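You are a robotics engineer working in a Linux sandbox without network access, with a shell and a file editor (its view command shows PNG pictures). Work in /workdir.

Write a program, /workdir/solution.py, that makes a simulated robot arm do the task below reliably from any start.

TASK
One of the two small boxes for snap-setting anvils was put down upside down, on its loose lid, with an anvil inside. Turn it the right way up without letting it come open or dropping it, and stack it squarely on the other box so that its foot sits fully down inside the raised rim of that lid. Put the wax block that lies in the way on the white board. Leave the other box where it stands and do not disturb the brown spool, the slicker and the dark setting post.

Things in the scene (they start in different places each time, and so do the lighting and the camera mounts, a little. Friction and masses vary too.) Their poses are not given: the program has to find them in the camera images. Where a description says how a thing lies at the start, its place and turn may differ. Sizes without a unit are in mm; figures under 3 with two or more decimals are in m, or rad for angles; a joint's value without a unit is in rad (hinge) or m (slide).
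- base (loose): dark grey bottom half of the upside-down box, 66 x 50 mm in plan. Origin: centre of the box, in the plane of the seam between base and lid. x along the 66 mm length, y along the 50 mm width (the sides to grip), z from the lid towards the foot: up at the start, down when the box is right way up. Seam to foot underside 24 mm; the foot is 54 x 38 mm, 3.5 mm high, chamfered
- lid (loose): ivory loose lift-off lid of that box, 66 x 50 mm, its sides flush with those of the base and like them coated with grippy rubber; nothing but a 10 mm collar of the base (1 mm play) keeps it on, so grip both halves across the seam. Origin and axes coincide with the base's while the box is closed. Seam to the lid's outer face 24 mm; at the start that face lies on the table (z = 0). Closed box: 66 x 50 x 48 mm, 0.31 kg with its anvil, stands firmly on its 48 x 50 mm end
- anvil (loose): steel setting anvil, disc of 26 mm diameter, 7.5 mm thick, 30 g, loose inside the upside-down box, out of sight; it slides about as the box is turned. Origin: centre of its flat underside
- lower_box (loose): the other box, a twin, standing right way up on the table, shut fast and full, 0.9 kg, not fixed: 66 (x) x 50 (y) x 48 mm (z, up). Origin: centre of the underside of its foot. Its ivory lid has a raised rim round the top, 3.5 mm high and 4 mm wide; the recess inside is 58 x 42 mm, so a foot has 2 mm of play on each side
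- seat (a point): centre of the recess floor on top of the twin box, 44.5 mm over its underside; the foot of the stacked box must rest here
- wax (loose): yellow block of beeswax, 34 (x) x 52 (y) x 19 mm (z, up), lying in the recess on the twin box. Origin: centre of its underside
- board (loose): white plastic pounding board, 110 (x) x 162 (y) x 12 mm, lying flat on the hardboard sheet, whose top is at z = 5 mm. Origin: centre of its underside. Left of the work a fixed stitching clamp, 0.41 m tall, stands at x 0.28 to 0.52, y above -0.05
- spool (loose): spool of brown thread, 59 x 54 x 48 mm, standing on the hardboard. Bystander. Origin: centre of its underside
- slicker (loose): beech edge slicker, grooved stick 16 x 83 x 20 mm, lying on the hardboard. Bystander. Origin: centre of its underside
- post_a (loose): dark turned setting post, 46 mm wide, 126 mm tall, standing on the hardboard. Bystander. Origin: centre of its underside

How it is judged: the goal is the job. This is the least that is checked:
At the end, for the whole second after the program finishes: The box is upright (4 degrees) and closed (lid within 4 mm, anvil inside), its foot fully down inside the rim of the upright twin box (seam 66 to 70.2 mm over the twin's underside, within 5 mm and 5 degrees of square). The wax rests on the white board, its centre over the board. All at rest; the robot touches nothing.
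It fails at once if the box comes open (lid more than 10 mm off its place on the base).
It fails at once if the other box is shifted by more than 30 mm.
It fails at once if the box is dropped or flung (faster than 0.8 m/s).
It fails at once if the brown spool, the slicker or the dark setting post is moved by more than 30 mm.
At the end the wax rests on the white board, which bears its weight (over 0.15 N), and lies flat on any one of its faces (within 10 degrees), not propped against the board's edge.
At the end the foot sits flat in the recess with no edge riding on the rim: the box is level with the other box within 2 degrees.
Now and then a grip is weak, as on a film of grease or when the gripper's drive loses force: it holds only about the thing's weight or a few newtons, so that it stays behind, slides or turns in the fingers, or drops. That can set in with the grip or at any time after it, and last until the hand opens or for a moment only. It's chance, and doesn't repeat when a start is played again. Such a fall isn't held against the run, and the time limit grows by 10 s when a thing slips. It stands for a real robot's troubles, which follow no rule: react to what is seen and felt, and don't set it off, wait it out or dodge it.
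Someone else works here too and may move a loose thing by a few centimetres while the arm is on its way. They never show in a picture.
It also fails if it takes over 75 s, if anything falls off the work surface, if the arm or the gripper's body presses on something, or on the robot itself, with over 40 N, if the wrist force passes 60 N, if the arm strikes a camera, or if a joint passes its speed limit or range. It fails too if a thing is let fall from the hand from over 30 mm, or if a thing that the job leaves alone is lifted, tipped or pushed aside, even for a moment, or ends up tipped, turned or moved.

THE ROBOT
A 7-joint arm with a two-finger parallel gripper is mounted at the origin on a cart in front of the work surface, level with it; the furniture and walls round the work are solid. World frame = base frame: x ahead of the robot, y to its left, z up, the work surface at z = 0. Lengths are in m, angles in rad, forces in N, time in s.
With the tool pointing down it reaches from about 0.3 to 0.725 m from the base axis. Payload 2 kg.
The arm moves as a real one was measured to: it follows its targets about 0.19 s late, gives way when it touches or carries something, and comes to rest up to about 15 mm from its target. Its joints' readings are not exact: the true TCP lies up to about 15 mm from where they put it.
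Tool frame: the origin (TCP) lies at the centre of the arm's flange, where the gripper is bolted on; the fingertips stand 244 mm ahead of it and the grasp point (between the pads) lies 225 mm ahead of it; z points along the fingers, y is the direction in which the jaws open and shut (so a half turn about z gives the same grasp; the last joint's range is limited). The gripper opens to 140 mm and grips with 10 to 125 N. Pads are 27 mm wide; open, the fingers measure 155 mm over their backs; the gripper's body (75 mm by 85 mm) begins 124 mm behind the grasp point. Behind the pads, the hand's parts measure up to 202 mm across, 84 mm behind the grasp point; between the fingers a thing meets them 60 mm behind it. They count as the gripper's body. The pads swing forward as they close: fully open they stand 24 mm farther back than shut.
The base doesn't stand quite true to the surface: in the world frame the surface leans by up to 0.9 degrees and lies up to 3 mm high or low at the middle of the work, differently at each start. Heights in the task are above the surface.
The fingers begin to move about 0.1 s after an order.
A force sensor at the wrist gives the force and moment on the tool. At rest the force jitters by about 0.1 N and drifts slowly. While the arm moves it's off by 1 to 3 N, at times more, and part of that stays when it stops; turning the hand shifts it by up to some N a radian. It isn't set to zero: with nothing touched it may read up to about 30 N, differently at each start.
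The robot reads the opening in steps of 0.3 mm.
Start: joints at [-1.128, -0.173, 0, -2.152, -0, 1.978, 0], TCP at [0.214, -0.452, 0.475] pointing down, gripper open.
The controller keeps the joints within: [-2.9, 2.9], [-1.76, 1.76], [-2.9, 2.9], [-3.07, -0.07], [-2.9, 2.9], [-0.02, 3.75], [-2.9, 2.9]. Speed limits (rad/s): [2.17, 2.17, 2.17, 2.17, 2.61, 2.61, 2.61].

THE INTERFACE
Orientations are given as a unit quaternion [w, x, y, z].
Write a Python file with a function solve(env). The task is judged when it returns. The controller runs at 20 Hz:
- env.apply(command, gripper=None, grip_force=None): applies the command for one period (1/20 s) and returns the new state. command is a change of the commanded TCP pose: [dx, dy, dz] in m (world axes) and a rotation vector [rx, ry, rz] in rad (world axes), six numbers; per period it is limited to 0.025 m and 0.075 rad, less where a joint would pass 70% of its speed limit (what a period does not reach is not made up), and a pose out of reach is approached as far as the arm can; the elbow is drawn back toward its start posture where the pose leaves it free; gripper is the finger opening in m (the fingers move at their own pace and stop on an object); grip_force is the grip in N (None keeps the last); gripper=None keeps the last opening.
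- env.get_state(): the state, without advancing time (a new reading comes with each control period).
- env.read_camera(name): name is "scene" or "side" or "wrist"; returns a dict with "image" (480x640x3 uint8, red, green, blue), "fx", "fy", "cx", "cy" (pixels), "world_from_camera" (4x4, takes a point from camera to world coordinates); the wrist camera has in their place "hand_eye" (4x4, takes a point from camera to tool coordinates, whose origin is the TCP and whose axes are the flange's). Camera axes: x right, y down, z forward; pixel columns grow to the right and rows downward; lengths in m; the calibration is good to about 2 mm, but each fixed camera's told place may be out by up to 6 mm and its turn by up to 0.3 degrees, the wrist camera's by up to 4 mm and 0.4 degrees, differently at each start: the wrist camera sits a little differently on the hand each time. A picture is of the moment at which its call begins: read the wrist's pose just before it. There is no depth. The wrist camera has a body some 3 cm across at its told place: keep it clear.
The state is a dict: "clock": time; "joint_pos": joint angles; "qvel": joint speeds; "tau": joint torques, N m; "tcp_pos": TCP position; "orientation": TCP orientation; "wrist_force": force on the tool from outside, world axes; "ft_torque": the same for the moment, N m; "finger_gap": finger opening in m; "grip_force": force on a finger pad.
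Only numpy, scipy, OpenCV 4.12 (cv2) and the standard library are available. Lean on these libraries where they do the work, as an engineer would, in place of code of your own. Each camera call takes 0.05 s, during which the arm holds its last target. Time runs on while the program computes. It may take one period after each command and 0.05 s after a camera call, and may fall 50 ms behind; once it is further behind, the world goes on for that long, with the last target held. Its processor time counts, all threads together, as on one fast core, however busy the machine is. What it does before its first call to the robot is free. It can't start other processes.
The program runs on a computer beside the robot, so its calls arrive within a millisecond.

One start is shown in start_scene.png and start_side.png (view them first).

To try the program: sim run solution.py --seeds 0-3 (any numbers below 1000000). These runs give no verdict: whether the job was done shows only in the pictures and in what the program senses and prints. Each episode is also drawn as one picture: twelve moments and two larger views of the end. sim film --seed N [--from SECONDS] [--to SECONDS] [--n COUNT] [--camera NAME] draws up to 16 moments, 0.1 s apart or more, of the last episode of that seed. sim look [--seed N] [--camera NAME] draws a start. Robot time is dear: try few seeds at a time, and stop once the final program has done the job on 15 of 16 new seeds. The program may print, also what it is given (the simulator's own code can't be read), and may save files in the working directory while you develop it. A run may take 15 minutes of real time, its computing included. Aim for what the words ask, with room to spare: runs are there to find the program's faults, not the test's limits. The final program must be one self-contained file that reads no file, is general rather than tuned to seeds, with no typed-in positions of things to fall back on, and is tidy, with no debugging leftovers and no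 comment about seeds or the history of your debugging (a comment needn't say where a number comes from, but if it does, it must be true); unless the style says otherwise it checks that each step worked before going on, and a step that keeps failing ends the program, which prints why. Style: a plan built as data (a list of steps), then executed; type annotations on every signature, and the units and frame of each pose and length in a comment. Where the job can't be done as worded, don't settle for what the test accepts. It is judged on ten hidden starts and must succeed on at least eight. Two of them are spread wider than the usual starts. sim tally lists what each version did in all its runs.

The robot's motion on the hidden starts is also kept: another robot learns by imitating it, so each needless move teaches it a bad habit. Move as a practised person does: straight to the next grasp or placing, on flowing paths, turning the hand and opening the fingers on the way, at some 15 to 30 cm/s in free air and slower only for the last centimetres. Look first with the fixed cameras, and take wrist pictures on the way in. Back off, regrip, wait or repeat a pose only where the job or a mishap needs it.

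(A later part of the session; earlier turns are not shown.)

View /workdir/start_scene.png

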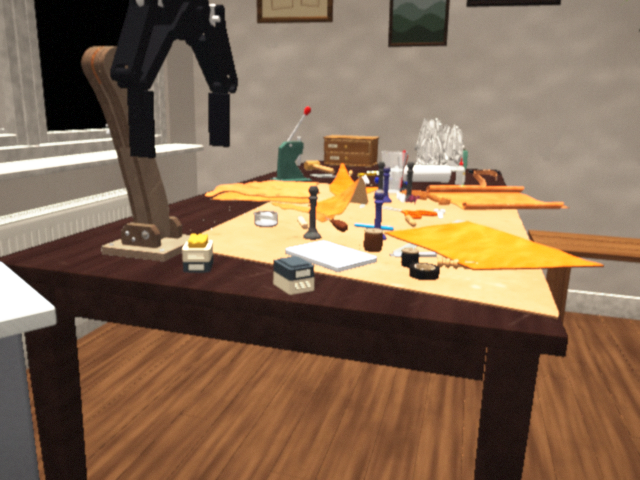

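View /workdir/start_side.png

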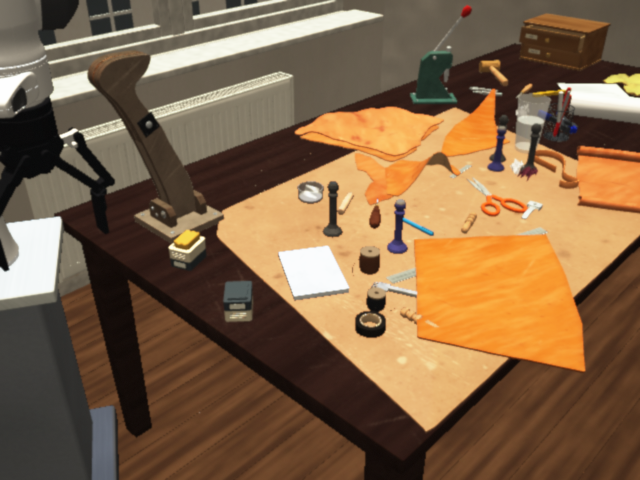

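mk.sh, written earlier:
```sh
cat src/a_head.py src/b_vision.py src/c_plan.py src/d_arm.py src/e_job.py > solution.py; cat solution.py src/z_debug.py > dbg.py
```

```bash
cd /workdir && cat mk.sh && wc -l src/* && cat src/a_head.py src/b_vision.py | head -c 29000
```

```bash
cd /workdir && cat src/a_head.py src/b_vision.py | tail -c +29001
```

```bash
cd /workdir && cat src/c_plan.py src/d_arm.py
```

```bash
cd /workdir && cat src/e_job.py src/z_debug.py
```

```bash
cd /workdir && cat an.py rp.py t1.py t5.py; ls -la d pics | head -60
```

View /workdir/start_side.png

```text
cat src/a_head.py src/b_vision.py src/c_plan.py src/d_arm.py src/e_job.py > solution.py; cat solution.py src/z_debug.py > dbg.py
  124 src/a_head.py
  443 src/b_vision.py
  258 src/c_plan.py
  175 src/d_arm.py
  367 src/e_job.py
   47 src/z_debug.py
 1414 total
"""Turn the upside-down anvil box over and stack it on its twin, after clearing the wax away.

The box is turned in two quarter turns about the jaws' axis and is stood on its end in between.
Both grips are slanted and span the seam, so that the lid is always held.

Units: m, rad, s, N. A Pose is a 4x4 matrix, in the world (robot base) frame unless said otherwise.
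A Hand is [x, y, z, azimuth, tilt, roll]: the grasp point in the world frame, then the Z-Y-X
Euler angles of the tool from pointing straight down. A positive tilt leans the flange towards
the azimuth and brings the wrist camera to the upper side of the hand.
"""
from __future__ import annotations

from collections import deque
from dataclasses import dataclass, replace
from itertools import product
from typing import Any, Callable, Iterator, NamedTuple, Sequence

import cv2
import numpy as np
from scipy.spatial import cKDTree
from scipy.spatial.transform import Rotation

Array = np.ndarray
Pose = np.ndarray
Hand = np.ndarray
Block = tuple[Pose, Array]  # a cuboid: the pose of its centre, its half sizes in m

cv2.setNumThreads(1)
DEG = np.pi / 180
UP = np.array([0.0, 0.0, 1.0])
DOWN = np.diag([1.0, -1.0, -1.0])  # a half turn about x: z points down

# ---------------------------------------------------------------- geometry

GRASP_REACH = 0.225  # m, flange to grasp point along tool z
TIP_REACH = 0.244    # m, flange to the shut fingertips along tool z
PAD = np.array([0.027, 0.0075, 0.065])  # m, a finger's width, thickness, length (tool x, y, z)


def make_pose(position: Array | Sequence[float], rotation: Array = np.eye(3)) -> Pose:
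    pose = np.eye(4)
    pose[:3, :3], pose[:3, 3] = rotation, position
    return pose


def carry(pose: Pose, points: Array) -> Array:
    """Points (..., 3) taken from the pose's own frame to the frame that the pose is given in."""
    return points @ pose[:3, :3].T + pose[:3, 3]


def about(axis: str, angle: float) -> Array:
    return Rotation.from_euler(axis, angle).as_matrix()


def turn_between(start: Array, end: Array) -> Array:
    """Rotation vector (rad, outer frame) from one orientation or pose to another."""
    return Rotation.from_matrix(end[:3, :3] @ start[:3, :3].T).as_rotvec()


def wrap(angle: Array | float, period: float = 2 * np.pi) -> Array | float:
    return (angle + period / 2) % period - period / 2


def heading(vector: Array) -> float:
    return float(np.arctan2(vector[1], vector[0]))


def tool_pose(hand: Hand) -> Pose:
    """Flange pose(s) for one Hand or an array of them."""
    rotation = Rotation.from_euler("ZYX", hand[..., 3:]).as_matrix() @ DOWN
    pose = np.zeros(hand.shape[:-1] + (4, 4))
    pose[..., :3, :3], pose[..., 3, 3] = rotation, 1.0
    pose[..., :3, 3] = hand[..., :3] - GRASP_REACH * rotation[..., 2]
    return pose


def hand_of(tool: Pose, azimuth: float) -> Hand:
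    """The Hand of a flange pose, its azimuth within half a turn of the given one."""
    angles = Rotation.from_matrix(tool[:3, :3] @ DOWN).as_euler("ZYX")
    angles[0] = azimuth + wrap(angles[0] - azimuth)
    return np.r_[tool[:3, 3] + GRASP_REACH * tool[:3, 2], angles]


def levelled(rotation: Array) -> Array:
    """The nearest orientation that has one of its axes exactly vertical."""
    axis = rotation[:, np.argmax(np.abs(rotation[2]))]
    return Rotation.align_vectors(UP * np.sign(axis[2]), axis)[0].as_matrix() @ rotation


def tip_reach(gap: float) -> float:
    """Flange to fingertips (m, tool z): the pads swing back on 0.1 m links as they open."""
    return TIP_REACH - 0.1 + np.sqrt(0.1 ** 2 - (gap / 2 - 0.005) ** 2)


def gripper_blocks(gap: float) -> list[Block]:
    """The gripper at an opening, in the tool frame: palm, then a finger and its links per side."""
    tip = tip_reach(gap)
    blocks = [(make_pose([0, 0, 0.046]), np.array([0.018, 0.064, 0.046]))]
    for side in (-1, 1):
        blocks.append((make_pose([0, side * (gap + PAD[1]) / 2, tip - PAD[2] / 2]), PAD / 2))
        root = np.array([0, side * 0.025, 0.065])
        knuckle = np.array([0, side * (gap / 2 + 0.021), tip - 0.065])
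        link = knuckle - root
        blocks.append((make_pose((root + knuckle) / 2, about("x", -np.arctan2(link[1], link[2]))),
                       np.array([0.018, 0.019, np.linalg.norm(link) / 2])))
    return blocks


def moved(pose: Pose, blocks: Sequence[Block]) -> list[Block]:
    return [(pose @ centre, half) for centre, half in blocks]


def hidden(points: Array, eye: Array, blocks: Sequence[Block]) -> Array:
    """Which points (n, 3) have a block between them and the eye (all in one frame)."""
    result = np.zeros(len(points), bool)
    for centre, half in blocks:
        start = (eye - centre[:3, 3]) @ centre[:3, :3]
        ray = (points - eye) @ centre[:3, :3] + 1e-12
        near, far = (-half - start) / ray, (half - start) / ray
        enter, leave = np.minimum(near, far).max(1), np.maximum(near, far).min(1)
        result |= (enter < leave) & (enter < 0.99) & (leave > 0)
    return result


# ---------------------------------------------------------------- shapes

GREY, IVORY, YELLOW, WHITE, BLACK = range(5)
OTHER = -1  # beyond an outline: any colour but the one inside it


class Edges(NamedTuple):
    """Points (n, 3; m) on a thing's edges, in its own frame."""
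    points: Array
    tangents: Array
    outwards: Array  # a direction that crosses the edge from the first colour to the second
    colours: Array   # (n, 2)


@dataclass
class Shape:
    """A prism with rounded corners, standing along its own z; all lengths in m, its own frame."""
    length: float                # along x
    width: float                 # along y
    radius: float                # of the corners
    levels: tuple[float, ...]    # z of the two end faces and of any seam between them, rising
    colours: tuple[int, ...]     # of the layers between the levels
    size: Array                  # half sizes of the whole thing, from its origin
    bumps: tuple[Block, ...] = ()  # parts that stand out and may hide an edge
    soft: bool = False           # its edges are rounded off: only the outline shows, and roughly

    def __post_init__(self) -> None:
        self.half = np.array([self.length / 2, self.width / 2, (self.levels[-1] - self.levels[0]) / 2])
        self.block = (make_pose([0, 0, (self.levels[-1] + self.levels[0]) / 2]), self.half)
        self.ring, self.ring_normals = self._ring(18)
        ring, normals = self._ring(4)
        skin = []  # position, outward normal and colour of points all over the surface
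        for low, high, colour in zip(self.levels, self.levels[1:], self.colours):
            for share in (0.15, 0.85):
                skin += [(*(p + UP * (low + share * (high - low))), *n, colour) for p, n in zip(ring, normals)]
        for end, sign in ((0, -1), (-1, 1)):
            for scale in (0.93, 0.55):
                skin += [(*(scale * p + UP * self.levels[end]), *(sign * UP), self.colours[end]) for p in ring]
        self.skin = np.array(skin)

    def _ring(self, count: int) -> tuple[Array, Array]:
        """Points along the four straight sides at z = 0, and their outward normals."""
        points, normals = [], []
        for axis, sign in product((0, 1), (-1, 1)):
            for share in np.linspace(-1, 1, count):
                normal, along = sign * np.eye(3)[axis], np.eye(3)[1 - axis]
                points.append(normal * self.half[axis] + along * share * (self.half[1 - axis] - self.radius - 0.001))
                normals.append(normal)
        return np.array(points), np.array(normals)

    def edges(self, eye: Array) -> Edges:
        """The outline, creases and seams that show from the eye (own frame)."""
        rows, sight = [], eye / np.linalg.norm(eye)
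        front = np.einsum("ij,ij->i", eye - self.ring, self.ring_normals) / np.linalg.norm(eye)
        along = np.cross(UP, self.ring_normals)
        for index, level in enumerate(self.levels):
            outwards, colours = np.tile(UP, (len(front), 1)), np.empty((len(front), 2))
            if index in (0, len(self.levels) - 1):
                end, colour = (UP, self.colours[-1]) if index else (-UP, self.colours[0])
                face = (eye[2] - level) * end[2] / np.linalg.norm(eye)
                outline = front * face < 0
                seen = (outline | (np.minimum(front, face) > 0.08) & (not self.soft)) & (np.abs(front - 0.04) > 0.04)
                outwards = self.ring_normals + end * np.where(outline, 1, -1)[:, None]
                colours[:, 0], colours[:, 1] = colour, np.where(outline, OTHER, colour)
            else:
                seen, colours[:] = front > 0.15, self.colours[index - 1:index + 1]
            rows.append(np.c_[self.ring + UP * level, along, outwards, colours][seen])
        heights = np.linspace(self.levels[0] + 0.002, self.levels[-1] - 0.002, int(self.half[2] / 0.0012))
        layers = np.array(self.colours)[np.searchsorted(self.levels, heights) - 1]
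        for signs in product((-1, 1), repeat=2) if np.hypot(*sight[:2]) > 0.45 else ():
            centre = signs * (self.half[:2] - self.radius)
            spread = np.arccos(min(1.0, self.radius / np.linalg.norm(eye[:2] - centre)))
            for angle in heading(eye[:2] - centre) + np.array([-spread, spread]):
                normal = np.array([np.cos(angle), np.sin(angle)])
                if (normal * signs > 0).all():
                    rows.append([(*(centre + self.radius * normal), height, *UP, *normal, 0, layer, OTHER)
                                 for height, layer in zip(heights, layers)])
        return Edges(*np.split(np.vstack(rows), [3, 6, 9], axis=1))


# A box's origin is in its seam, z towards the foot; wax and board have theirs at their centres.
BOX_HALF = np.array([0.033, 0.025, 0.024])
BOX = Shape(0.066, 0.050, 0.0045, (-0.024, 0.0, 0.0205), (IVORY, GREY), BOX_HALF,
            ((make_pose([0, 0, 0.022]), np.array([0.027, 0.019, 0.002])),))
WAX = Shape(0.049, 0.0325, 0.004, (-0.007, 0.007), (YELLOW,), np.array([0.026, 0.0165, 0.0095]), soft=True)
BOARD = Shape(0.162, 0.110, 0.002, (-0.006, 0.006), (WHITE,), np.array([0.081, 0.055, 0.006]))
SEAT = 0.0205        # m, the twin's seam to the floor of its recess
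STACKED = make_pose([0, 0, -SEAT - BOX_HALF[2]])  # the stacked box, in the twin's frame
WAX_SEAT = make_pose([0, 0, -SEAT - WAX.size[2]])  # the wax in the recess, in the twin's frame
BOARD_TOP = 0.017    # m over the work surface

# ---------------------------------------------------------------- seeing

GAMMA = 2.2
GLARE = 0.5  # pixels by which an overexposed face's edge usually looks too far out


def colour_maps(image: Array) -> Array:
    """How much each pixel looks like each of the colours: (rows, columns, 5), 0 to 1."""
    red, green, blue = cv2.split(image.astype(np.float32) + 4)

    def ramp(value: Array, zero: float, one: float) -> Array:
        return np.clip((value - zero) / (one - zero), 0, 1)

    not_red, blueness = green / red, blue / green
    return cv2.merge([
        ramp(not_red, 0.74, 0.86) * ramp(blueness, 0.84, 0.94) * ramp(green, 190, 160) * ramp(green, 22, 34),
        ramp(not_red, 0.82, 0.91) * ramp(blueness, 0.66, 0.77) * ramp(green, 60, 90),
        ramp(not_red, 0.68, 0.78) * ramp(blueness, 0.66, 0.54) * ramp(green, 60, 90),
        ramp(not_red, 0.86, 0.94) * ramp(blueness, 0.86, 0.94) * ramp(green, 130, 170),
        ramp(red, 70, 45)])


def edge_maps(image: Array) -> Array:
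    """How clearly each pixel lies on an edge facing 0, 45, 90 or 135 degrees: (rows, columns, 4), 0 to 1."""
    light = np.log(image.astype(np.float32) + 15)
    across, down = (cv2.Sobel(light, cv2.CV_32F, *order) for order in ((1, 0), (0, 1)))
    slopes = [cv2.transform(np.abs(slope), np.ones((1, 3)))
              for slope in (across, 0.707 * (across + down), down, 0.707 * (down - across))]
    return cv2.merge([np.tanh(np.maximum(slopes[index] - slopes[index - 2], 0) / 2) for index in range(4)])


@dataclass
class View:
    image: Array                 # red, green, blue
    lens: Array                  # fx, fy, cx, cy in pixels
    pose: Pose                   # of the camera
    tool: Pose                   # of the flange at that moment
    blocks: list[Block]          # what of the robot may hide things, world frame

    def __post_init__(self) -> None:
        self.eye = self.pose[:3, 3]
        small = cv2.pyrDown(self.image)
        self.maps = np.dstack([colour_maps(small), edge_maps(small)])

    def project(self, points: Array) -> Array:
        """World points (..., 3) as pixels (..., 2)."""
        local = (points - self.eye) @ self.pose[:3, :3]
        return local[..., :2] / np.maximum(local[..., 2:], 0.01) * self.lens[:2] + self.lens[2:]

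    def shows(self, points: Array, blocks: Sequence[Block] = ()) -> Array:
        """Which world points (n, 3) are inside the picture and behind neither robot nor blocks."""
        pixels = self.project(points)
        inside = ((pixels > 6) & (pixels < np.array(self.image.shape[1::-1]) - 7)).all(1)
        return inside & ~hidden(points, self.eye, [*self.blocks, *blocks])

    def likeness(self, points: Array, features: Array) -> Array:
        """How well world points (..., n, 3) show their features (n): colours, or edges from 5 on."""
        column, row = np.moveaxis(np.rint(self.project(points) / 2).astype(int), -1, 0)
        return self.maps[row.clip(0, self.maps.shape[0] - 1), column.clip(0, self.maps.shape[1] - 1), features]

    def find_edges(self, pixels: Array, normals: Array, colours: Array, reach: float) -> tuple[Array, Array, Array]:
        """Along each normal, the edge between two colours: its offset (pixels), how sure it is, its glare.

        An overexposed face looks larger than it is; glare is the signed share of that shift.
        """
        steps = np.arange(-reach - 3, reach + 3.1, 0.5)
        grid = (pixels[:, None] + steps[:, None] * normals[:, None]).astype(np.float32)
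        profile = cv2.remap(self.image, grid, None, cv2.INTER_LINEAR, borderMode=cv2.BORDER_REPLICATE).astype(np.float32)
        strength = np.linalg.norm(profile[:, 8:-4] - profile[:, 4:-8], axis=2)
        peaks = strength * (strength >= cv2.dilate(strength, np.ones((1, 5), np.uint8)))
        rows, maps = np.arange(len(pixels)), colour_maps(profile)
        first, second = maps[rows, :, colours[:, 0]], maps[rows, :, colours[:, 1]]
        second = np.where(colours[:, 1:] == OTHER, 1 - first, second)
        fitting = (0.25 + 0.75 * first[:, 2:-10]) * (0.25 + 0.75 * second[:, 10:-2])
        best = np.argmax(np.sqrt(peaks) * fitting * np.exp(-0.7 * (steps[6:-6] / reach) ** 2), axis=1)
        light = (profile[rows[:, None], best[:, None] + np.arange(1, 12)] / 255) ** GAMMA
        jump = light[:, -1] - light[:, 0]
        share = np.einsum("ijk,ik->ij", light - light[:, :1], jump) / ((jump ** 2).sum(1, keepdims=True) + 1e-9)
        offset = steps[best + 6] + 2.5 - np.trapezoid(share.clip(0, 1), dx=0.5, axis=1)
        before, after = light[:, 0], light[:, -1]
        glare = (before[:, 1] > 0.97) * (1 + after.mean(1)) - (after[:, 1] > 0.97) * (1 + before.mean(1))
        return offset, (peaks[rows, best] > 10) * np.sqrt(fitting[rows, best]), glare


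@dataclass
class Sighting:
    pose: Pose
    error: Array     # covariance of the pose: 3 m, 3 rad, world axes
    support: float   # share of the edges in view that the picture bears out
    coverage: float  # share of the edges that are in view
    colour: float = 0.0  # mean likeness of the surface in view to the shape's colours

    @property
    def quality(self) -> float:
        return self.support * min(self.colour / 0.65, 1.0)


def skin_in_view(shape: Shape, pose: Pose, view: View, blocks: Sequence[Block]) -> tuple[Array, Array]:
    """World points of the shape's surface that the view shows, and their colours."""
    points = carry(pose, shape.skin[:, :3])
    sight = view.eye - points
    facing = np.einsum("ij,ij->i", shape.skin[:, 3:6] @ pose[:3, :3].T, sight) > 0.2 * np.linalg.norm(sight, axis=1)
    seen = facing & view.shows(points, blocks)
    return points[seen], shape.skin[seen, 6].astype(int)


def outline_in_view(shape: Shape, pose: Pose, view: View, blocks: Sequence[Block]) -> tuple[Array, Array]:
    """World points on the shape's edges that the view shows, and the edge feature of each."""
    points, tangents, _, _ = shape.edges(carry(np.linalg.inv(pose), view.eye))
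    points, ahead = carry(pose, points[::3]), carry(pose, (points + 0.001 * tangents)[::3])
    run = view.project(ahead) - view.project(points)
    seen = view.shows(points, blocks)
    return points[seen], 5 + (np.rint(np.arctan2(run[seen, 1], run[seen, 0]) / (np.pi / 4)).astype(int) + 2) % 4


def sweep(shape: Shape, poses: Sequence[Pose], view: View, span: float, step: float,
          blocks: Sequence[Block], plane: Array = np.eye(3)[:2]) -> tuple[Pose, float]:
    """Slide each pose over a grid (m, +-span along the plane's two axes): the best match and its score."""
    line = np.arange(-round(span / step), round(span / step) + 1) * step
    shifts = np.stack(np.meshgrid(line, line), -1).reshape(-1, 2) @ plane
    best, best_score = poses[0], 0.0
    for pose in poses:
        scores = -0.02 * np.linalg.norm(shifts, axis=1) / span
        for in_view in (skin_in_view, outline_in_view):
            points, features = in_view(shape, pose, view, blocks)
            if len(points) > 8:
                scores = scores + view.likeness(points + shifts[:, None], features).mean(1)
        if scores.max() > best_score:
            best, best_score = make_pose(shifts[scores.argmax()]) @ pose, float(scores.max())
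    return best, best_score


def difference(start: Pose, end: Pose) -> Array:
    """Shift (m) and turn (rad) from one pose to another, world axes."""
    return np.r_[end[:3, 3] - start[:3, 3], turn_between(start, end)]


def stepped(pose: Pose, step: Array) -> Pose:
    """The pose shifted by step[:3] (m) and turned on the spot by step[3:6] (rad), world axes."""
    return make_pose(pose[:3, 3] + step[:3], Rotation.from_rotvec(step[3:6]).as_matrix() @ pose[:3, :3])


def fit_edges(edges: Callable[[Array], Edges], start: Pose, view: View, prior: Pose,
              spread: Array, blocks: Callable[[Pose], Sequence[Block]], reaches: Sequence[float]) -> Sighting:
    """Fit a pose, and the shift that glare gives, to the picture's edges at shrinking reaches (pixels).

    The prior holds the pose within `spread` (3 m, 3 rad, along and about the prior's own axes).
    """
    pose = start
    axes = np.kron(np.eye(2), prior[:3, :3])
    stiffness = np.diag(np.r_[np.zeros(6), 0.3 ** -2])
    stiffness[:6, :6] = axes @ np.diag(spread ** -2.0) @ axes.T
    for reach in reaches:
        points, tangents, outwards, colours = edges(carry(np.linalg.inv(pose), view.eye))
        points = carry(pose, points)
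        seen = view.shows(points, blocks(pose))
        if seen.sum() < 20:
            return Sighting(start, np.eye(6), 0.0, 0.0)
        points, pixels = points[seen], view.project(points[seen])
        flow = np.stack([view.project(points + 1e-5 * axis) - pixels for axis in np.eye(3)], 1) / 1e-5
        normals = np.einsum("ij,ijk->ik", tangents[seen] @ pose[:3, :3].T, flow)[:, ::-1] * (1, -1)
        normals /= np.linalg.norm(normals, axis=1, keepdims=True) + 1e-9
        normals *= np.sign(np.einsum("ij,ijk,ik->i", outwards[seen] @ pose[:3, :3].T, flow, normals))[:, None]
        slope = np.einsum("ijk,ik->ij", flow, normals)
        offset, sure, glare = view.find_edges(pixels, normals, colours[seen].astype(int), reach)
        slope = np.c_[slope, np.cross(points - pose[:3, 3], slope), glare]
        pull = stiffness @ np.r_[difference(pose, prior), GLARE]
        step = np.r_[np.zeros(6), GLARE]
        for scale in reach * np.array([0.8, 0.5, 0.35, 0.3, 0.3]):
            weight = 0.5 * sure / (1 + ((offset - slope @ step) / scale) ** 2) ** 2
            error = np.linalg.inv(slope.T * weight @ slope + stiffness)
            step = error @ (slope.T @ (weight * offset) + pull)
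        pose = stepped(pose, step)
    return Sighting(pose, error[:6, :6], float(np.mean(sure * (np.abs(offset - slope @ step) < 0.4 * reach))), seen.mean())


def sight(shape: Shape, start: Pose, view: View, prior: Pose, spread: Array, blocks: Sequence[Block],
          reaches: Sequence[float] = (7, 5, 3, 2.5)) -> Sighting:
    """Refine a shape's pose from a start a few pixels off, and say how well it then matches."""
    result = fit_edges(shape.edges, start, view, prior, spread,
                       lambda now: [*blocks, *moved(now, shape.bumps)], np.maximum(reaches, 2.5 + 2 * shape.soft))
    likeness = view.likeness(*skin_in_view(shape, result.pose, view, blocks))
    result.colour = float(likeness.mean()) if len(likeness) else 0.0
    return result


def resting_spread(pose: Pose, height: float, lean: float) -> Array:
    """Prior for a thing at rest, in its own axes: free but for its height (m) and lean (rad)."""
    vertical = np.abs(pose[2, :3]) > 0.7
    return np.r_[np.where(vertical, height, 0.05), np.where(vertical, 0.5, lean)]


def turned(pose: Pose, angles: Sequence[float] | Array) -> list[Pose]:
    """The pose turned on the spot about the vertical by each angle."""
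    return [make_pose(pose[:3, 3], about("z", angle) @ pose[:3, :3]) for angle in angles]


def colour_patches(view: View, colour: int, height: float) -> list[Array]:
    """Centres (world, at the given height) of the patches of a colour within the arm's reach."""
    mask = (view.maps[..., colour] > 0.6).astype(np.uint8)
    _, _, stats, centres = cv2.connectedComponentsWithStats(mask, connectivity=4)
    found = []
    for index in 1 + np.argsort(-stats[1:, cv2.CC_STAT_AREA]):
        ray = view.pose[:3, :3] @ np.r_[(2 * centres[index] - view.lens[2:]) / view.lens[:2], 1]
        point = view.eye + ray * (height - view.eye[2]) / ray[2]
        if stats[index, cv2.CC_STAT_AREA] >= 12 and ray[2] < 0 and point[0] > 0.3 and np.hypot(*point[:2]) < 0.85:
            found.append(point)
    return found


def search(shape: Shape, view: View, guesses: Sequence[Pose], period: float,
           blocks: Callable[[Pose], Sequence[Block]] = lambda pose: ()) -> Sighting:
    """The best match of a resting shape near any of the guesses, at any turn (rad) within the period."""
    rough = [sweep(shape, [pose], view, 0.02, 0.004, blocks(pose))
             for guess in guesses for pose in turned(guess, np.arange(0, period, 15 * DEG))]
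    results = [Sighting(np.eye(4), np.eye(6), 0.0, 0.0)]
    for pose, _ in sorted(rough, key=lambda entry: -entry[1])[:4]:
        results.append(sight(shape, pose, view, pose, resting_spread(pose, 0.002, 0.01), blocks(pose), (4, 3, 2.5)))
    return max(results, key=lambda result: result.quality)


def find_posts(views: Sequence[View]) -> Array:
    """Places (n, 2; world x, y) where all views show a dark upright against a lighter ground."""
    spots = np.array(list(product(np.arange(0.4, 0.9, 0.006), np.arange(-0.6, 0.2, 0.006), [0.0])))
    columns = spots[:, None] + np.linspace(0.045, 0.11, 5)[:, None] * UP
    score = np.ones(len(spots))
    for view in views:
        light = np.log(view.image.max(2) + np.float32(10))
        width = int(0.05 * view.lens[0] / np.linalg.norm(view.eye - spots.mean(0))) | 1
        thin = cv2.morphologyEx(light, cv2.MORPH_BLACKHAT, np.ones((1, width), np.uint8))
        samples = cv2.remap(thin, view.project(columns).astype(np.float32), None, cv2.INTER_LINEAR)
        score = np.minimum(score, np.sort(samples, axis=1)[:, 1])
    return spots[score > 0.3, :2]


def finger_edges(gap: float) -> Edges:
    """The outline of the pads that the wrist camera sees, from the grasp point in tool axes."""
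    tip, rows = tip_reach(gap) - GRASP_REACH, []
    for side, share in product((-1, 1), np.linspace(0.1, 0.9, 14)):
        inner, back = side * gap / 2, tip - 0.04 * share
        rows += [(PAD[0] / 2, inner, back, 0, 0, 1, 1, -side, 0, BLACK, OTHER),
                 (PAD[0] * (share - 0.5), inner, tip, 1, 0, 0, 0, 0, 1, BLACK, OTHER),
                 (-PAD[0] / 2, inner + side * PAD[1] * share, tip, 0, 1, 0, 0, 0, 1, BLACK, OTHER),
                 (-PAD[0] / 2, inner + side * PAD[1], back, 0, 0, 1, 0, side, 0, BLACK, OTHER)]
    return Edges(*np.split(np.array(rows), [3, 6, 9], axis=1))


def calibrate_camera(view: View, gap: float) -> Pose:
    """The wrist camera's pose in the tool frame, corrected by where it sees the fingers."""
    origin = make_pose([0, 0, GRASP_REACH])
    told = view.tool @ origin
    found = fit_edges(lambda eye: finger_edges(gap), told, replace(view, blocks=[]),
                      told, np.full(6, 0.004), lambda pose: (), (12, 9, 6, 4, 3, 2.5))
    return origin @ np.linalg.inv(found.pose if found.support > 0.5 else told) @ view.pose


def changed_pixels(shape: Shape, pose: Pose, before: View, after: View) -> int:
    """How many pixels differ clearly between two pictures within the shape's outline in the first."""
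    outline = before.project(carry(pose, shape.skin[:, :3])).astype(np.int32)
    mask = cv2.fillConvexPoly(np.zeros(before.image.shape[:2], np.uint8), cv2.convexHull(outline), 1)
    inside = cv2.erode(mask, np.ones((5, 5), np.uint8)) > 0
    return int((cv2.absdiff(before.image, after.image)[inside, 1] > 50).sum())


class Track:
    """A Kalman filter on the pose of one thing, fed by wrist pictures.

    The pose is in the world frame as the joint readings give it. Their error changes as the hand
    travels and turns, so older pictures fade with that motion.
    """

    def __init__(self, shape: Shape, pose: Pose) -> None:
        self.shape, self.pose = shape, pose
        self.error = np.diag([0.02] * 3 + [0.1] * 3) ** 2
        self.tool = np.eye(4)          # flange pose at the last picture
        self.grip: Pose | None = None  # its pose in the tool frame while it is held
        self.misses = 99               # pictures since it was last made out

    def blocks(self, margin: float = 0.0015) -> list[Block]:
        return [(self.pose, self.shape.size + margin)] if self.shape.soft else [
            (centre, half + margin) for centre, half in moved(self.pose, [self.shape.block, *self.shape.bumps])]

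    def attach(self, tool: Pose) -> None:
        """Take it as gripped; closing on it may have shifted it."""
        self.tool, self.grip = tool, np.linalg.inv(tool) @ self.pose
        self.error = self.error + np.diag([0.002] * 3 + [0.03] * 3) ** 2
        self.pose = self._prior(self.pose, tool)[0]
        self.grip = np.linalg.inv(tool) @ self.pose

    def detach(self, tool: Pose) -> None:
        pose = tool @ self.grip
        self.pose, self.tool, self.grip = make_pose(pose[:3, 3], levelled(pose[:3, :3])), tool, None
        self.error, self.misses = np.diag([0.004] * 3 + [0.05] * 3) ** 2, 2

    def predict(self, tool: Pose) -> None:
        motion = difference(self.tool, tool)
        if self.grip is None:
            travel, turn = np.linalg.norm(motion[:3]), np.linalg.norm(motion[3:])
            drift = [0.0002 + 0.01 * travel + 0.005 * turn] * 3 + [0.002 + 0.02 * turn] * 3
        else:
            axes = np.kron(np.eye(2), tool[:3, :3] @ self.tool[:3, :3].T)
            self.pose, self.error = tool @ self.grip, axes @ self.error @ axes.T
            drift = [0.0002] * 3 + [0.003] * 3
        self.error, self.tool = self.error + np.diag(drift) ** 2, tool

    def _prior(self, pose: Pose, tool: Pose) -> tuple[Pose, Array]:
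        """The nearest pose that lies level or, when held, flat between the pads, and its spread."""
        if self.grip is None:
            return make_pose(pose[:3, 3], levelled(pose[:3, :3])), resting_spread(pose, 0.012, 0.015)
        jaw = tool[:3, 1]
        along = jaw @ pose[:3, :3]
        axis = np.abs(along) == np.abs(along).max()
        square = Rotation.align_vectors(jaw * np.sign(along[axis]), pose[:3, :3] @ axis)[0].as_matrix()
        centre = pose[:3, 3] - jaw * (jaw @ (pose[:3, 3] - tool[:3, 3]))
        return make_pose(centre, square @ pose[:3, :3]), np.r_[np.where(axis, 0.001, 0.02), np.where(axis, 0.3, 0.01)]

    def _starts(self, view: View, blocks: Sequence[Block]) -> Iterator[Pose]:
        """Poses to refine from: as predicted, nearer or farther, then moved or slid between the pads."""
        yield self.pose
        sight_line = self.pose[:3, 3] - view.eye
        for share in (-0.05, 0.05):
            yield make_pose(share * sight_line) @ self.pose
        if self.grip is None:
            rough = sweep(self.shape, turned(self.pose, np.array([0, -15, 15]) * DEG), view, 0.06, 0.005, blocks)[0]
            yield sweep(self.shape, turned(rough, np.array([0, -7, 7]) * DEG), view, 0.006, 0.002, blocks)[0]
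        else:
            turns = [stepped(self.pose, np.r_[0, 0, 0, angle * DEG * view.tool[:3, 1]]) for angle in range(-36, 37, 12)]
            yield sweep(self.shape, turns, view, 0.024, 0.003, bl
```

```text
ocks, view.tool[:3, [0, 2]].T)[0]

    def update(self, view: View, blocks: Sequence[Block]) -> None:
        self.misses += 1
        found = None
        for start in self._starts(view, blocks):
            other = sight(self.shape, start, view, *self._prior(start, view.tool), blocks)
            if found is None or other.coverage > 0.8 * found.coverage and other.quality > found.quality + 0.04:
                found = other
            if found.quality > 0.85 or found.coverage < 0.25:
                break
        if found.quality < 0.55 or found.coverage < 0.25:
            return
        surprise = difference(self.pose, found.pose)
        doubt = np.linalg.inv(self.error + found.error + np.diag([0.0003] * 3 + [0.004] * 3) ** 2)
        if surprise @ doubt @ surprise > 60:
            self.pose, self.error = found.pose, found.error
        else:
            gain = self.error @ doubt
            self.pose, self.error = stepped(self.pose, gain @ surprise), self.error - gain @ self.error
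        if self.grip is not None:
            self.grip = np.linalg.inv(view.tool) @ self.pose
        self.misses = 0
```

```text
# ---------------------------------------------------------------- the arm's reach

# Modified Denavit-Hartenberg rows (a in m, d in m, alpha in rad) from the base to the flange.
LINKS = [(0, 0.333, 0), (0, 0, -np.pi / 2), (0, 0.316, np.pi / 2), (0.0825, 0, np.pi / 2),
         (-0.0825, 0.384, -np.pi / 2), (0, 0, np.pi / 2), (0.088, 0.107, np.pi / 2)]
LINK_POSES = [make_pose([a, -d * np.sin(alpha), d * np.cos(alpha)], about("x", alpha)) for a, d, alpha in LINKS]
JOINT_LOW = np.array([-2.9, -1.76, -2.9, -3.07, -2.9, -0.02, -2.9])  # rad
JOINT_HIGH = np.array([2.9, 1.76, 2.9, -0.07, 2.9, 3.75, 2.9])       # rad
JOINT_SPEED = np.array([2.17] * 4 + [2.61] * 3)                      # rad/s
POSTURE = np.array([-1.128, -0.173, 0, -2.152, 0, 1.978, 0])         # rad, what the elbow is drawn to
# The fixed stitching clamp, kept clear of: blocks round its leaning jaws and its foot.
CLAMP: list[Block] = [
    (make_pose([0.385, 0.03, 0.21], about("z", 27 * DEG) @ about("y", -15 * DEG)), np.array([0.06, 0.03, 0.215])),
    (make_pose([0.42, 0.045, 0.0], about("z", 27 * DEG)), np.array([0.08, 0.07, 0.06]))]
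POST_TOP = 0.131  # m over the work surface


def arm_frames(joints: Array) -> Array:
    """World poses (n, 7, 4, 4) of the links for joint angles (n, 7); the last is the flange."""
    turns = np.tile(np.eye(4), joints.shape + (1, 1))
    turns[..., 0, 0] = turns[..., 1, 1] = np.cos(joints)
    turns[..., 1, 0], turns[..., 0, 1] = np.sin(joints), -np.sin(joints)
    frames = np.array(LINK_POSES) @ turns
    for index in range(1, 7):
        frames[:, index] = frames[:, index - 1] @ frames[:, index]
    return frames


def jacobians(frames: Array) -> Array:
    """Flange motion (m, rad, world axes) per joint turn: (n, 6, 7)."""
    axes = frames[..., :3, 2]
    return np.concatenate([np.cross(axes, frames[:, -1:, :3, 3] - frames[..., :3, 3]), axes], 2).transpose(0, 2, 1)


def damped_inverse(jacobian: Array) -> Array:
    transposed = np.swapaxes(jacobian, -1, -2)
    return transposed @ np.linalg.inv(jacobian @ transposed + 1e-4 * np.eye(6))


def postures(hands: Array) -> tuple[Array, Array]:
    """Joint angles (n, 7) that the arm would settle at for each Hand, and by how far (m) it misses."""
    tools = tool_pose(hands)
    bearing = np.arctan2(tools[:, 1, 3], tools[:, 0, 3])
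    joints = np.tile([0, 0.4, 0, -1.9, 0, 2.2, 0], (len(hands), 1))
    joints[:, 0], joints[:, 6] = bearing, bearing - hands[:, 3]
    for pull in [0.3] * 7 + [0.0] * 3:
        frames = arm_frames(joints)
        turn = np.cross(frames[:, -1, :3, :3], tools[:, :3, :3], axis=1).sum(2) / 2
        twist = np.c_[tools[:, :3, 3] - frames[:, -1, :3, 3], turn]
        jacobian, drift = jacobians(frames), pull * (POSTURE - joints) * [0, 1, 1, 1, 1, 1, 0]
        step = drift + (damped_inverse(jacobian) @ (twist[..., None] - jacobian @ drift[..., None]))[..., 0]
        joints = np.clip(joints + step / np.maximum(1, 2 * np.abs(step).max(1, keepdims=True)), JOINT_LOW, JOINT_HIGH)
    return joints, np.linalg.norm(twist * [1, 1, 1, 0.2, 0.2, 0.2], axis=1)


def distance_to(block: Block, points: Array) -> Array:
    """Signed distance (m) of world points (..., 3) from a block."""
    beyond = np.abs((points - block[0][:3, 3]) @ block[0][:3, :3]) - block[1]
    return np.linalg.norm(np.maximum(beyond, 0), axis=-1) + np.minimum(beyond.max(-1), 0)


def gripper_balls(gap: float) -> Array:
    """Balls (x, y, z, radius; m, tool frame) round the fingers, links, body and camera."""
    tip, balls = tip_reach(gap), [(-0.076, 0, 0.021, 0.03), (0, 0, 0.0, 0.05), (0, 0, 0.07, 0.05)]
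    for side in (-1, 1):
        balls += [(x, side * (gap / 2 + 0.004), tip - back, 0.005)
                  for x, back in product((-0.01, 0.01), (0.004, 0.025, 0.045))]
        balls += [(0, side * (gap / 2 + 0.015), tip - 0.078, 0.019), (0, side * (gap / 4 + 0.035), 0.12, 0.022)]
    return np.array(balls)


def shortfall(value: Array, wanted: float, least: float) -> Array:
    """A cost: 0 down to the wanted value, 2 at the least acceptable one, then rising steeply."""
    lack = np.maximum(wanted - value, 0) / (wanted - least)
    return 2 * lack ** 2 + 30 * np.maximum(lack - 1, 0)


def awkwardness(hands: Array, gap: float, obstacles: Sequence[Block], posts: Array) -> Array:
    """Cost (about seconds) of each Hand (..., 6) for being near the arm's limits or near other things."""
    flat = hands.reshape(-1, 6)
    joints, miss = postures(flat)
    frames = arm_frames(joints)
    cost = shortfall(-miss, -0.002, -0.005) + shortfall(-joints[:, 3], 1.35, 0.8)
    cost += shortfall(np.minimum(joints - JOINT_LOW, JOINT_HIGH - joints).min(1), 0.4, 0.12)
    balls = gripper_balls(gap)
    centres = np.einsum("nij,kj->nki", frames[:, -1, :3, :3], balls[:, :3]) + frames[:, -1:, :3, 3]
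    elbow, wrist = frames[:, 3, :3, 3], frames[:, 5, :3, 3]
    limb = [elbow + share * (wrist - elbow) for share in (0.25, 0.5, 0.75, 1.0)]
    limb += [frames[:, -1, :3, 3] - back * frames[:, -1, :3, 2] for back in (0.06, 0.13)]
    centres = np.concatenate([centres, np.stack(limb, 1)], 1)
    radii = np.r_[balls[:, 3], [0.065] * 4, 0.05, 0.05]
    for block in CLAMP:
        cost += shortfall((distance_to(block, centres) - radii).min(1), 0.065, 0.02)
    for block in obstacles:
        cost += shortfall((distance_to(block, centres) - radii).min(1), 0.02, 0.004)
    if len(posts):
        aside = cKDTree(posts).query(centres[..., :2])[0] - 0.012
        clear = np.hypot(np.maximum(aside, 0), np.maximum(centres[..., 2] - POST_TOP, 0)) - radii
        cost += shortfall(clear.min(1), 0.05, 0.015)
    return cost.reshape(hands.shape[:-1])


# ---------------------------------------------------------------- the plan


@dataclass(frozen=True)
class Pick:
    thing: str
    azimuth: float  # rad, of the Hand; trimmed to the thing's sides as it is seen on the way
    tilt: float     # rad, of the Hand


@dataclass(frozen=True)
class Place:
    thing: str
    onto: str       # "board", "table" or "twin"
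    azimuth: float  # rad, of the Hand
    tilt: float     # rad, of the Hand
    spot: tuple[float, float] = (0.0, 0.0)  # m: board frame, or world axes from where it was picked up


Step = Pick | Place
PLAY = 0.022       # m by which the fingers open wider than the thing
SLANTS = np.array([52, 56, 60, 64]) * DEG  # between the fingers and the box's z axis, when gripped
QUARTER = np.pi / 2
UNFIT = 60.0       # cost from which a plan is not tried


def half_height(shape: Shape, pose: Pose) -> float:
    return float(np.abs(pose[2, :3]) @ shape.size)


def jaw_axis(pose: Pose) -> int:
    """The thing's axis to shut the jaws along: its width, unless it lies on its side."""
    return 1 if abs(pose[2, 1]) < 0.7 else 0


def azimuths(pose: Pose, axis: int) -> Array:
    """The two azimuths of the Hand that put the jaws along the pose's axis, within the wrist's turn."""
    bearing = heading(pose[:3, 3])
    return bearing + wrap(heading(pose[:3, axis]) + np.array([QUARTER, -QUARTER]) - bearing)


def box_grip(tilt: float, flat: bool, axis: int) -> Array:
    """The grasp point from the box's centre (m, tool axes), for a box that lies flat or stands.

    The pads splay a little under load, so only the rearmost part of their contact bears. Both
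    halves are held only if that part lies on the seam: the pads cross it at a low slant, at the
    end nearest the hand, where their edge lies 8 mm past the seam and their leading corner 17 mm.
    """
    slant, side = (abs(tilt), -np.sign(tilt)) if flat else (QUARTER - abs(tilt), np.sign(tilt))
    to_near_end = np.array([-side * np.cos(slant), 0, -np.sin(slant)])
    to_near_half = np.array([side * np.sin(slant), 0, -np.cos(slant)])
    corner = (BOX_HALF[1 - axis] - 0.009 * np.tan(slant)) * to_near_end - 0.017 * to_near_half
    return corner + [side * PAD[0] / 2, 0, GRASP_REACH - tip_reach(2 * BOX_HALF[axis])]


def hand_grid(points: Sequence[Array], turns: Array, tilts: Array, grips: Array = np.zeros(3)) -> Array:
    """Hands (points, turns, tilts, 6) for every combination, each off its point by its tilt's grip."""
    hands = np.array([(*point, turn, tilt, 0.0) for point, turn, tilt in product(points, turns, tilts)])
    rotations = tool_pose(hands)[:, :3, :3].reshape(len(points), len(turns), len(tilts), 3, 3)
    hands = hands.reshape(rotations.shape[:3] + (6,))
    hands[..., :3] += (rotations @ grips[..., None])[..., 0]
    return hands


def effort(start: Array, end: Array) -> Array:
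    """Cost (about seconds) of going between Hands."""
    change = end - start
    return 3 * np.linalg.norm(change[..., :3], axis=-1) + 0.6 * np.abs(change[..., 3]) + 0.2 * np.abs(change[..., 4])


class Handling:
    """The ways to grip the box for one carry, one for each slant, and what each costs."""

    def __init__(self, flat: bool, axis: int, sense: int, turn: float) -> None:
        self.takes = sense * (SLANTS if flat else QUARTER - SLANTS)  # rad, the Hand's tilt on picking
        self.gives = self.takes - sense * turn                       # rad, and on placing
        self.grips = np.array([box_grip(tilt, flat, axis) for tilt in self.takes])
        self.costs = np.array([2.5, 0.6, 0.0, 0.2])                  # a low slant holds the far half best

    def picks(self, centres: Sequence[Array], turns: Array) -> Array:
        return hand_grid(centres, turns, self.takes, self.grips)

    def places(self, centres: Sequence[Array], turns: Array) -> Array:
        return hand_grid(centres, turns, self.gives, self.grips)


def plan_stacking(box: Pose, twin: Pose, posts: Array, start: Hand) -> tuple[list[Step], float]:
    """Steps and cost for a box that needs at most a quarter turn: one carry."""
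    axis, upright = jaw_axis(box), box[2, 2] < -0.7
    gap = 2 * BOX_HALF[axis] + PLAY
    others = [(twin, BOX_HALF)] if np.linalg.norm((box - twin)[:2, 3]) > 0.04 else []
    plans = []
    for turn in azimuths(box, axis):
        # The hand comes from the lid's side and, if it can, ends with the camera low, where it sees the twin.
        sense = -1 if upright or np.cos(turn - heading(box[:3, 2])) > 0 else 1
        handling = Handling(upright, axis, sense, 0.0 if upright else QUARTER)
        first = handling.picks([box[:3, 3]], [turn])[0, 0]
        last = handling.places([(twin @ STACKED)[:3, 3]], azimuths(twin, axis))[0]
        cost = (effort(start, first) + awkwardness(first, gap, others, posts) + handling.costs
                + effort(first, last) + awkwardness(last, gap, [], posts) + 4 * (handling.gives > 0))
        way, slant = np.unravel_index(cost.argmin(), cost.shape)
        plans.append(([Pick("box", *first[slant, 3:5]), Place("box", "twin", *last[way, slant, 3:5])], float(cost.min())))
    return min(plans, key=lambda plan: plan[1])


def free_run(ground: Array, twin: Pose) -> tuple[Array, float]:
    """Direction and length (m, world) of the free, flat table from where the box lay towards the twin."""
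    way = (twin[:3, 3] - ground) * [1, 1, 0]
    return way / np.linalg.norm(way), max(float(np.linalg.norm(way)) - 0.11, 0.0)


def plan_turning(box: Pose, twin: Pose, posts: Array, start: Hand) -> tuple[list[Step], float]:
    """Steps and cost for an upside-down box: two carries, with the box stood on end in between."""
    gap, others = 2 * BOX_HALF[1] + PLAY, [(twin, BOX_HALF)]
    one, two = Handling(True, 1, 1, QUARTER), Handling(False, 1, 1, QUARTER)
    way, length = free_run(box[:3, 3], twin)
    shifts = [way * run for run in np.arange(0, length + 0.001, 0.04)]
    spots = [box[:3, 3] + shift + UP * (BOX_HALF[0] - BOX_HALF[2]) for shift in shifts]
    turns = np.unique(azimuths(box, 1)[:, None] + np.arange(-80, 81, 20) * DEG)
    first = one.picks([box[:3, 3]], azimuths(box, 1))[0]
    down, up = one.places(spots, turns), two.picks(spots, turns)
    last = two.places([(twin @ STACKED)[:3, 3]], azimuths(twin, 1))[0]
    first_cost = effort(start, first) + awkwardness(first, gap, others, posts) + one.costs
    last_cost = awkwardness(last, gap, [], posts) + two.costs
    down_cost, up_cost = awkwardness(np.stack([down, up]), gap + 0.008, others, posts)
    before = first_cost[:, None, None] + effort(first[:, None, None], down) + down_cost
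    after = up_cost + effort(up, last[:, None, None]) + last_cost[:, None, None]
    cost = before.min((0, 3)) + after.min((0, 3))
    spot, turn = np.unravel_index(cost.argmin(), cost.shape)
    way_one, slant_one = np.unravel_index(before[:, spot, turn].argmin(), first_cost.shape)
    way_two, slant_two = np.unravel_index(after[:, spot, turn].argmin(), last_cost.shape)
    return [Pick("box", *first[way_one, slant_one, 3:5]),
            Place("box", "table", *down[spot, turn, slant_one, 3:5], tuple(shifts[spot][:2])),
            Pick("box", *up[spot, turn, slant_two, 3:5]),
            Place("box", "twin", *last[way_two, slant_two, 3:5])], float(cost.min())


def plan_wax(wax: Pose, board: Pose, obstacles: Sequence[Block], posts: Array,
             start: Hand, then: Hand) -> tuple[list[Step], float]:
    """The cheapest steps that take the wax to the board between two Hands, and their cost."""
    axis = jaw_axis(wax)
    gap = 2 * WAX.size[axis] + PLAY
    tilts = np.array([-18, -9, 0, 9, 18]) * DEG
    spots = list(product((-0.04, -0.02, 0.0, 0.02, 0.04), (-0.016, 0.0, 0.016)))
    turns = azimuths(wax, axis)
    first = hand_grid([wax[:3, 3] + 0.018 * UP], turns, tilts)[0]
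    last = hand_grid([carry(board, np.array([*spot, 0.034])) for spot in spots],
                     np.unique(turns[:, None] + np.array([-30, 0, 30]) * DEG), tilts)
    first_cost = awkwardness(first, gap, obstacles, posts) + effort(start, first) + 1.5 * np.abs(tilts)
    last_cost = awkwardness(last, gap, [], posts) + effort(last, then) + 8 * np.linalg.norm(spots, axis=1)[:, None, None]
    cost = first_cost[:, None, None] + effort(first[:, None, None], last) + last_cost
    a, spot, b, tilt = np.unravel_index(cost.argmin(), cost.shape)
    return [Pick("wax", *first[a, tilt, 3:5]),
            Place("wax", "board", *last[spot, b, tilt, 3:5], spots[spot])], float(cost.min())


# ---------------------------------------------------------------- moving

PERIOD = 0.05         # s
TRAVEL_SPEED = 0.18   # m/s, mean over a stroke
TURN_SPEED = 0.62     # rad/s, mean over a stroke
SAG_LIMIT = np.array([0.03] * 3 + [0.08] * 3)  # m, rad
# The arm's give and friction, fitted to its recorded motion.
JOINT_STIFFNESS = np.array([38, 28, 47, 24, 33, 24, 9.5])         # N m / rad
FLANGE_STIFFNESS = np.array([455] * 3 + [15.7] * 3)               # N / m, N m / rad
JOINT_DAMPING = np.array([4.2, 6.3, 5.2, 5.2, 3.1, 2.1, 1.05])    # N m s / rad
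FLANGE_DAMPING = np.array([44] * 3 + [2.2] * 3)                   # N s / m, N m s / rad
JOINT_FRICTION = np.array([0.66, 0.82, 0.5, 1.0, 1.05, 0.74, 0.42])  # N m


class Mishap(Exception):
    """A step did not work out; the message says how."""


class Slip(Mishap):
    """The held thing does not sit in the fingers as it should."""


def ease(share: float) -> float:
    """From 0 to 1 as the share of a stroke's time does, at an even speed with soft ends."""
    half, ramp = np.clip(min(share, 1 - share), 0, 1), 0.35
    rise = min(half, ramp)
    way = ((rise - ramp / np.pi * np.sin(np.pi * rise / ramp)) / 2 + half - rise) / (1 - ramp)
    return way if share < 0.5 else 1 - way


def stroke_time(start: Hand, end: Hand) -> float:
    """Seconds for an unhurried stroke between two Hands."""
    flange = np.linalg.norm(tool_pose(end)[:3, 3] - tool_pose(start)[:3, 3])
    return max(0.4, np.linalg.norm(end[:3] - start[:3]) / TRAVEL_SPEED, flange / (1.15 * TRAVEL_SPEED),
               np.linalg.norm((end - start)[3:] * [0.85, 1, 1]) / TURN_SPEED)


class Arm:
    """Makes the grasp point follow a reference Hand, making up for the arm's friction and sag."""

    def __init__(self, env: Any) -> None:
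        self.env = env
        self._read(env.get_state())
        self.reference = hand_of(self.tool, heading(self.tool[:3, 3]))
        self.aimed = self.tool.copy()                    # flange pose of the reference, within the speed limits
        self.recent = deque([self.aimed] * 3, maxlen=3)  # its last values
        self.expected = self.aimed                       # the same, as late as the arm follows
        self.command = self.aimed                        # flange pose last ordered
        self.sag = np.zeros(6)                           # m, rad, world axes: summed flange error
        self.extra = np.zeros(6)                         # m, rad, world axes: all that is added to the aim
        self.sliding = np.zeros(7)                       # which way each joint rubs, -1 to 1
        self.load = 0.0                                  # N, weight in the fingers
        self.forces = deque([self.state["wrist_force"]] * 16, maxlen=16)  # N, world axes
        self.camera: Pose | None = None                  # wrist camera, tool frame

    def _read(self, state: dict[str, Any]) -> None:
        self.state, self.clock, self.gap = state, state["clock"], state["finger_gap"]
        self.tool = make_pose(state["tcp_pos"], Rotation.from_quat(state["orientation"], scalar_first=True).as_matrix())

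    def _advance(self, state: dict[str, Any]) -> None:
        for _ in range(round((state["clock"] - self.clock) / PERIOD)):
            self.recent.append(self.aimed)
            self.expected = stepped(self.expected, 0.38 * difference(self.expected, self.recent[0]))
            self.forces.append(state["wrist_force"])
        self._read(state)

    @property
    def hand(self) -> Hand:
        return hand_of(self.tool, self.reference[3])

    @property
    def push(self) -> Array:
        """The force (N, world axes) that has come on the tool over the last half second or so."""
        forces = np.array(self.forces)
        return forces[-2:].mean(0) - np.median(forces[:8], axis=0)

    def follow(self, reference: Hand, trimming: bool = True, gap: float | None = None, force: float | None = None) -> None:
        """One control period; trimming is left off while the hand is held by what it touches."""
        self.reference = reference.copy()
        jacobian = jacobians(arm_frames(self.state["joint_pos"][None]))[0]
        inverse = damped_inverse(jacobian)

        def limited(twist: Array, share: float) -> Array:
            return twist / max(1.0, np.linalg.norm(twist[:3]) / (0.025 * share), np.linalg.norm(twist[3:]) / (0.075 * share),
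                               np.max(np.abs(inverse @ twist) / (0.65 * share * JOINT_SPEED * PERIOD)))

        stride = limited(difference(self.aimed, tool_pose(reference)), 0.9)
        self.aimed = stepped(self.aimed, stride)
        if trimming:
            self._trim(jacobian, inverse, stride)
        twist = limited(difference(self.command, stepped(self.aimed, self.extra)), 0.99)
        self.command = stepped(self.command, twist)
        self._advance(self.env.apply(twist, gripper=gap, grip_force=force))

    def _trim(self, jacobian: Array, inverse: Array, stride: Array) -> None:
        """Lead the aim by what friction, damping and load will hold the arm back, and feed back the rest."""
        error, lag = difference(self.tool, self.expected), difference(self.expected, self.aimed)
        calm = 1 / (1 + (np.linalg.norm(lag * [1, 1, 1, 0.3, 0.3, 0.3]) / 0.015) ** 2)
        self.sag = np.clip(self.sag + 1.2 * calm * PERIOD * error, -SAG_LIMIT, SAG_LIMIT)
        wish, speed = inverse @ (stride + 0.2 * error), inverse @ lag / 0.25
        self.sliding += (np.sign(wish) - self.sliding) * np.minimum(np.abs(wish) / 0.0007, 0.6)
        stiffness = np.diag(JOINT_STIFFNESS) + jacobian.T * FLANGE_STIFFNESS @ jacobian
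        damping = np.diag(JOINT_DAMPING) + jacobian.T * FLANGE_DAMPING @ jacobian
        bearing = self.load * np.r_[UP, np.cross(GRASP_REACH * self.tool[:3, 2], UP)]
        torque = 0.77 * JOINT_FRICTION * self.sliding + damping @ speed + jacobian.T @ bearing
        self.extra = self.sag + 0.5 * error + jacobian @ (np.linalg.solve(stiffness, torque) - 0.115 * speed)

    def halt(self) -> None:
        """Stop where the arm has got to, not where it was bound."""
        self.reference = hand_of(self.expected, self.reference[3])
        self.recent.extend([self.expected] * 3)

    def set_fingers(self, gap: float, force: float | None = None, enough: float = np.inf) -> None:
        """Hold still until the fingers have stopped, or have opened to `enough` (m)."""
        gaps = []
        while len(gaps) < 40 and self.gap < enough and (len(gaps) < 5 or np.ptp(gaps[-3:]) > 0.0004):
            self.follow(self.reference, False, gap, force)
            gaps.append(self.gap)

    def look(self, name: str) -> View:
        self._advance(self.env.get_state())
        tool, gap = self.tool, self.gap
        shot = self.env.read_camera(name)
        self._advance(self.env.get_state())
        lens = np.array([shot[key] for key in ("fx", "fy", "cx", "cy")])
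        blocks = moved(tool, gripper_blocks(gap))
        if name != "wrist":
            return View(shot["image"], lens, np.asarray(shot["world_from_camera"]), tool, blocks)
        if self.camera is None:
            self.camera = calibrate_camera(View(shot["image"], lens, tool @ shot["hand_eye"], tool, blocks), gap)
        return View(shot["image"], lens, tool @ self.camera, tool, blocks)


class Glide:
    """One flowing move in three overlapping strokes: draw clear, travel, close in along a line.

    The goal may shift as pictures come in. The hand slows as it closes in, and waits at the gate
    only if it is not yet lined up by then.
    """

    def __init__(self, arm: Arm, goal: Hand, clear: Array, line: Array, standoff: float, gate: float,
                 floor: float, crawl: float) -> None:
        self.clear = np.r_[clear, 0, 0, 0]  # m, world: the first stroke
        self.line = np.r_[line, 0, 0, 0]    # unit vector, world: from the goal back along the last stroke
        self.height, self.gate, self.floor = standoff, gate, floor  # m from the goal along the line
        self.crawl, self.speed = crawl, 0.0  # m/s along the line: on arrival, and now
        self.aim, self.begun, self.time = goal.copy(), arm.clock, 0.0
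        start = arm.reference + self.clear
        self.rest = start - (goal + self.line * standoff)
        size = np.linalg.norm(clear)
        self.clear_time = 0.5 + size / 0.2
        self.delay = 0.35 * self.clear_time if size else 0.0
        self.travel_time = stroke_time(start, start - self.rest)

    @property
    def late(self) -> float:
        """Seconds since the travel ended; negative before."""
        return self.time - self.delay - self.travel_time

    def step(self, goal: Hand, clock: float, lined_up: bool) -> Hand:
        """The reference for the given time."""
        elapsed = max(clock - self.begun - self.time, 1e-3)
        self.time += elapsed
        lack = (goal - self.aim) * min(1.0, elapsed / np.clip(-self.late / 3, 0.15, 0.5))
        self.aim += lack / max(1.0, np.linalg.norm(lack[:3]) / (0.12 * elapsed), np.linalg.norm(lack[3:]) / (0.5 * elapsed))
        wanted = np.clip(3.0 * (self.height - (0.004 if self.floor < 0 else 0.0)), self.crawl, 0.16)
        if not lined_up and self.height > self.gate - 0.002:
            wanted = min(wanted, 4 * max(self.height - self.gate, 0))
        if self.late > -0.6:
            self.speed = min(wanted, self.speed + 0.3 * elapsed)
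            self.height = max(self.floor, self.height - self.speed * elapsed)
        return (self.aim + self.line * self.height - self.clear * (1 - ease(self.time / self.clear_time))
                + self.rest * (1 - ease((self.time - self.delay) / self.travel_time)))
```

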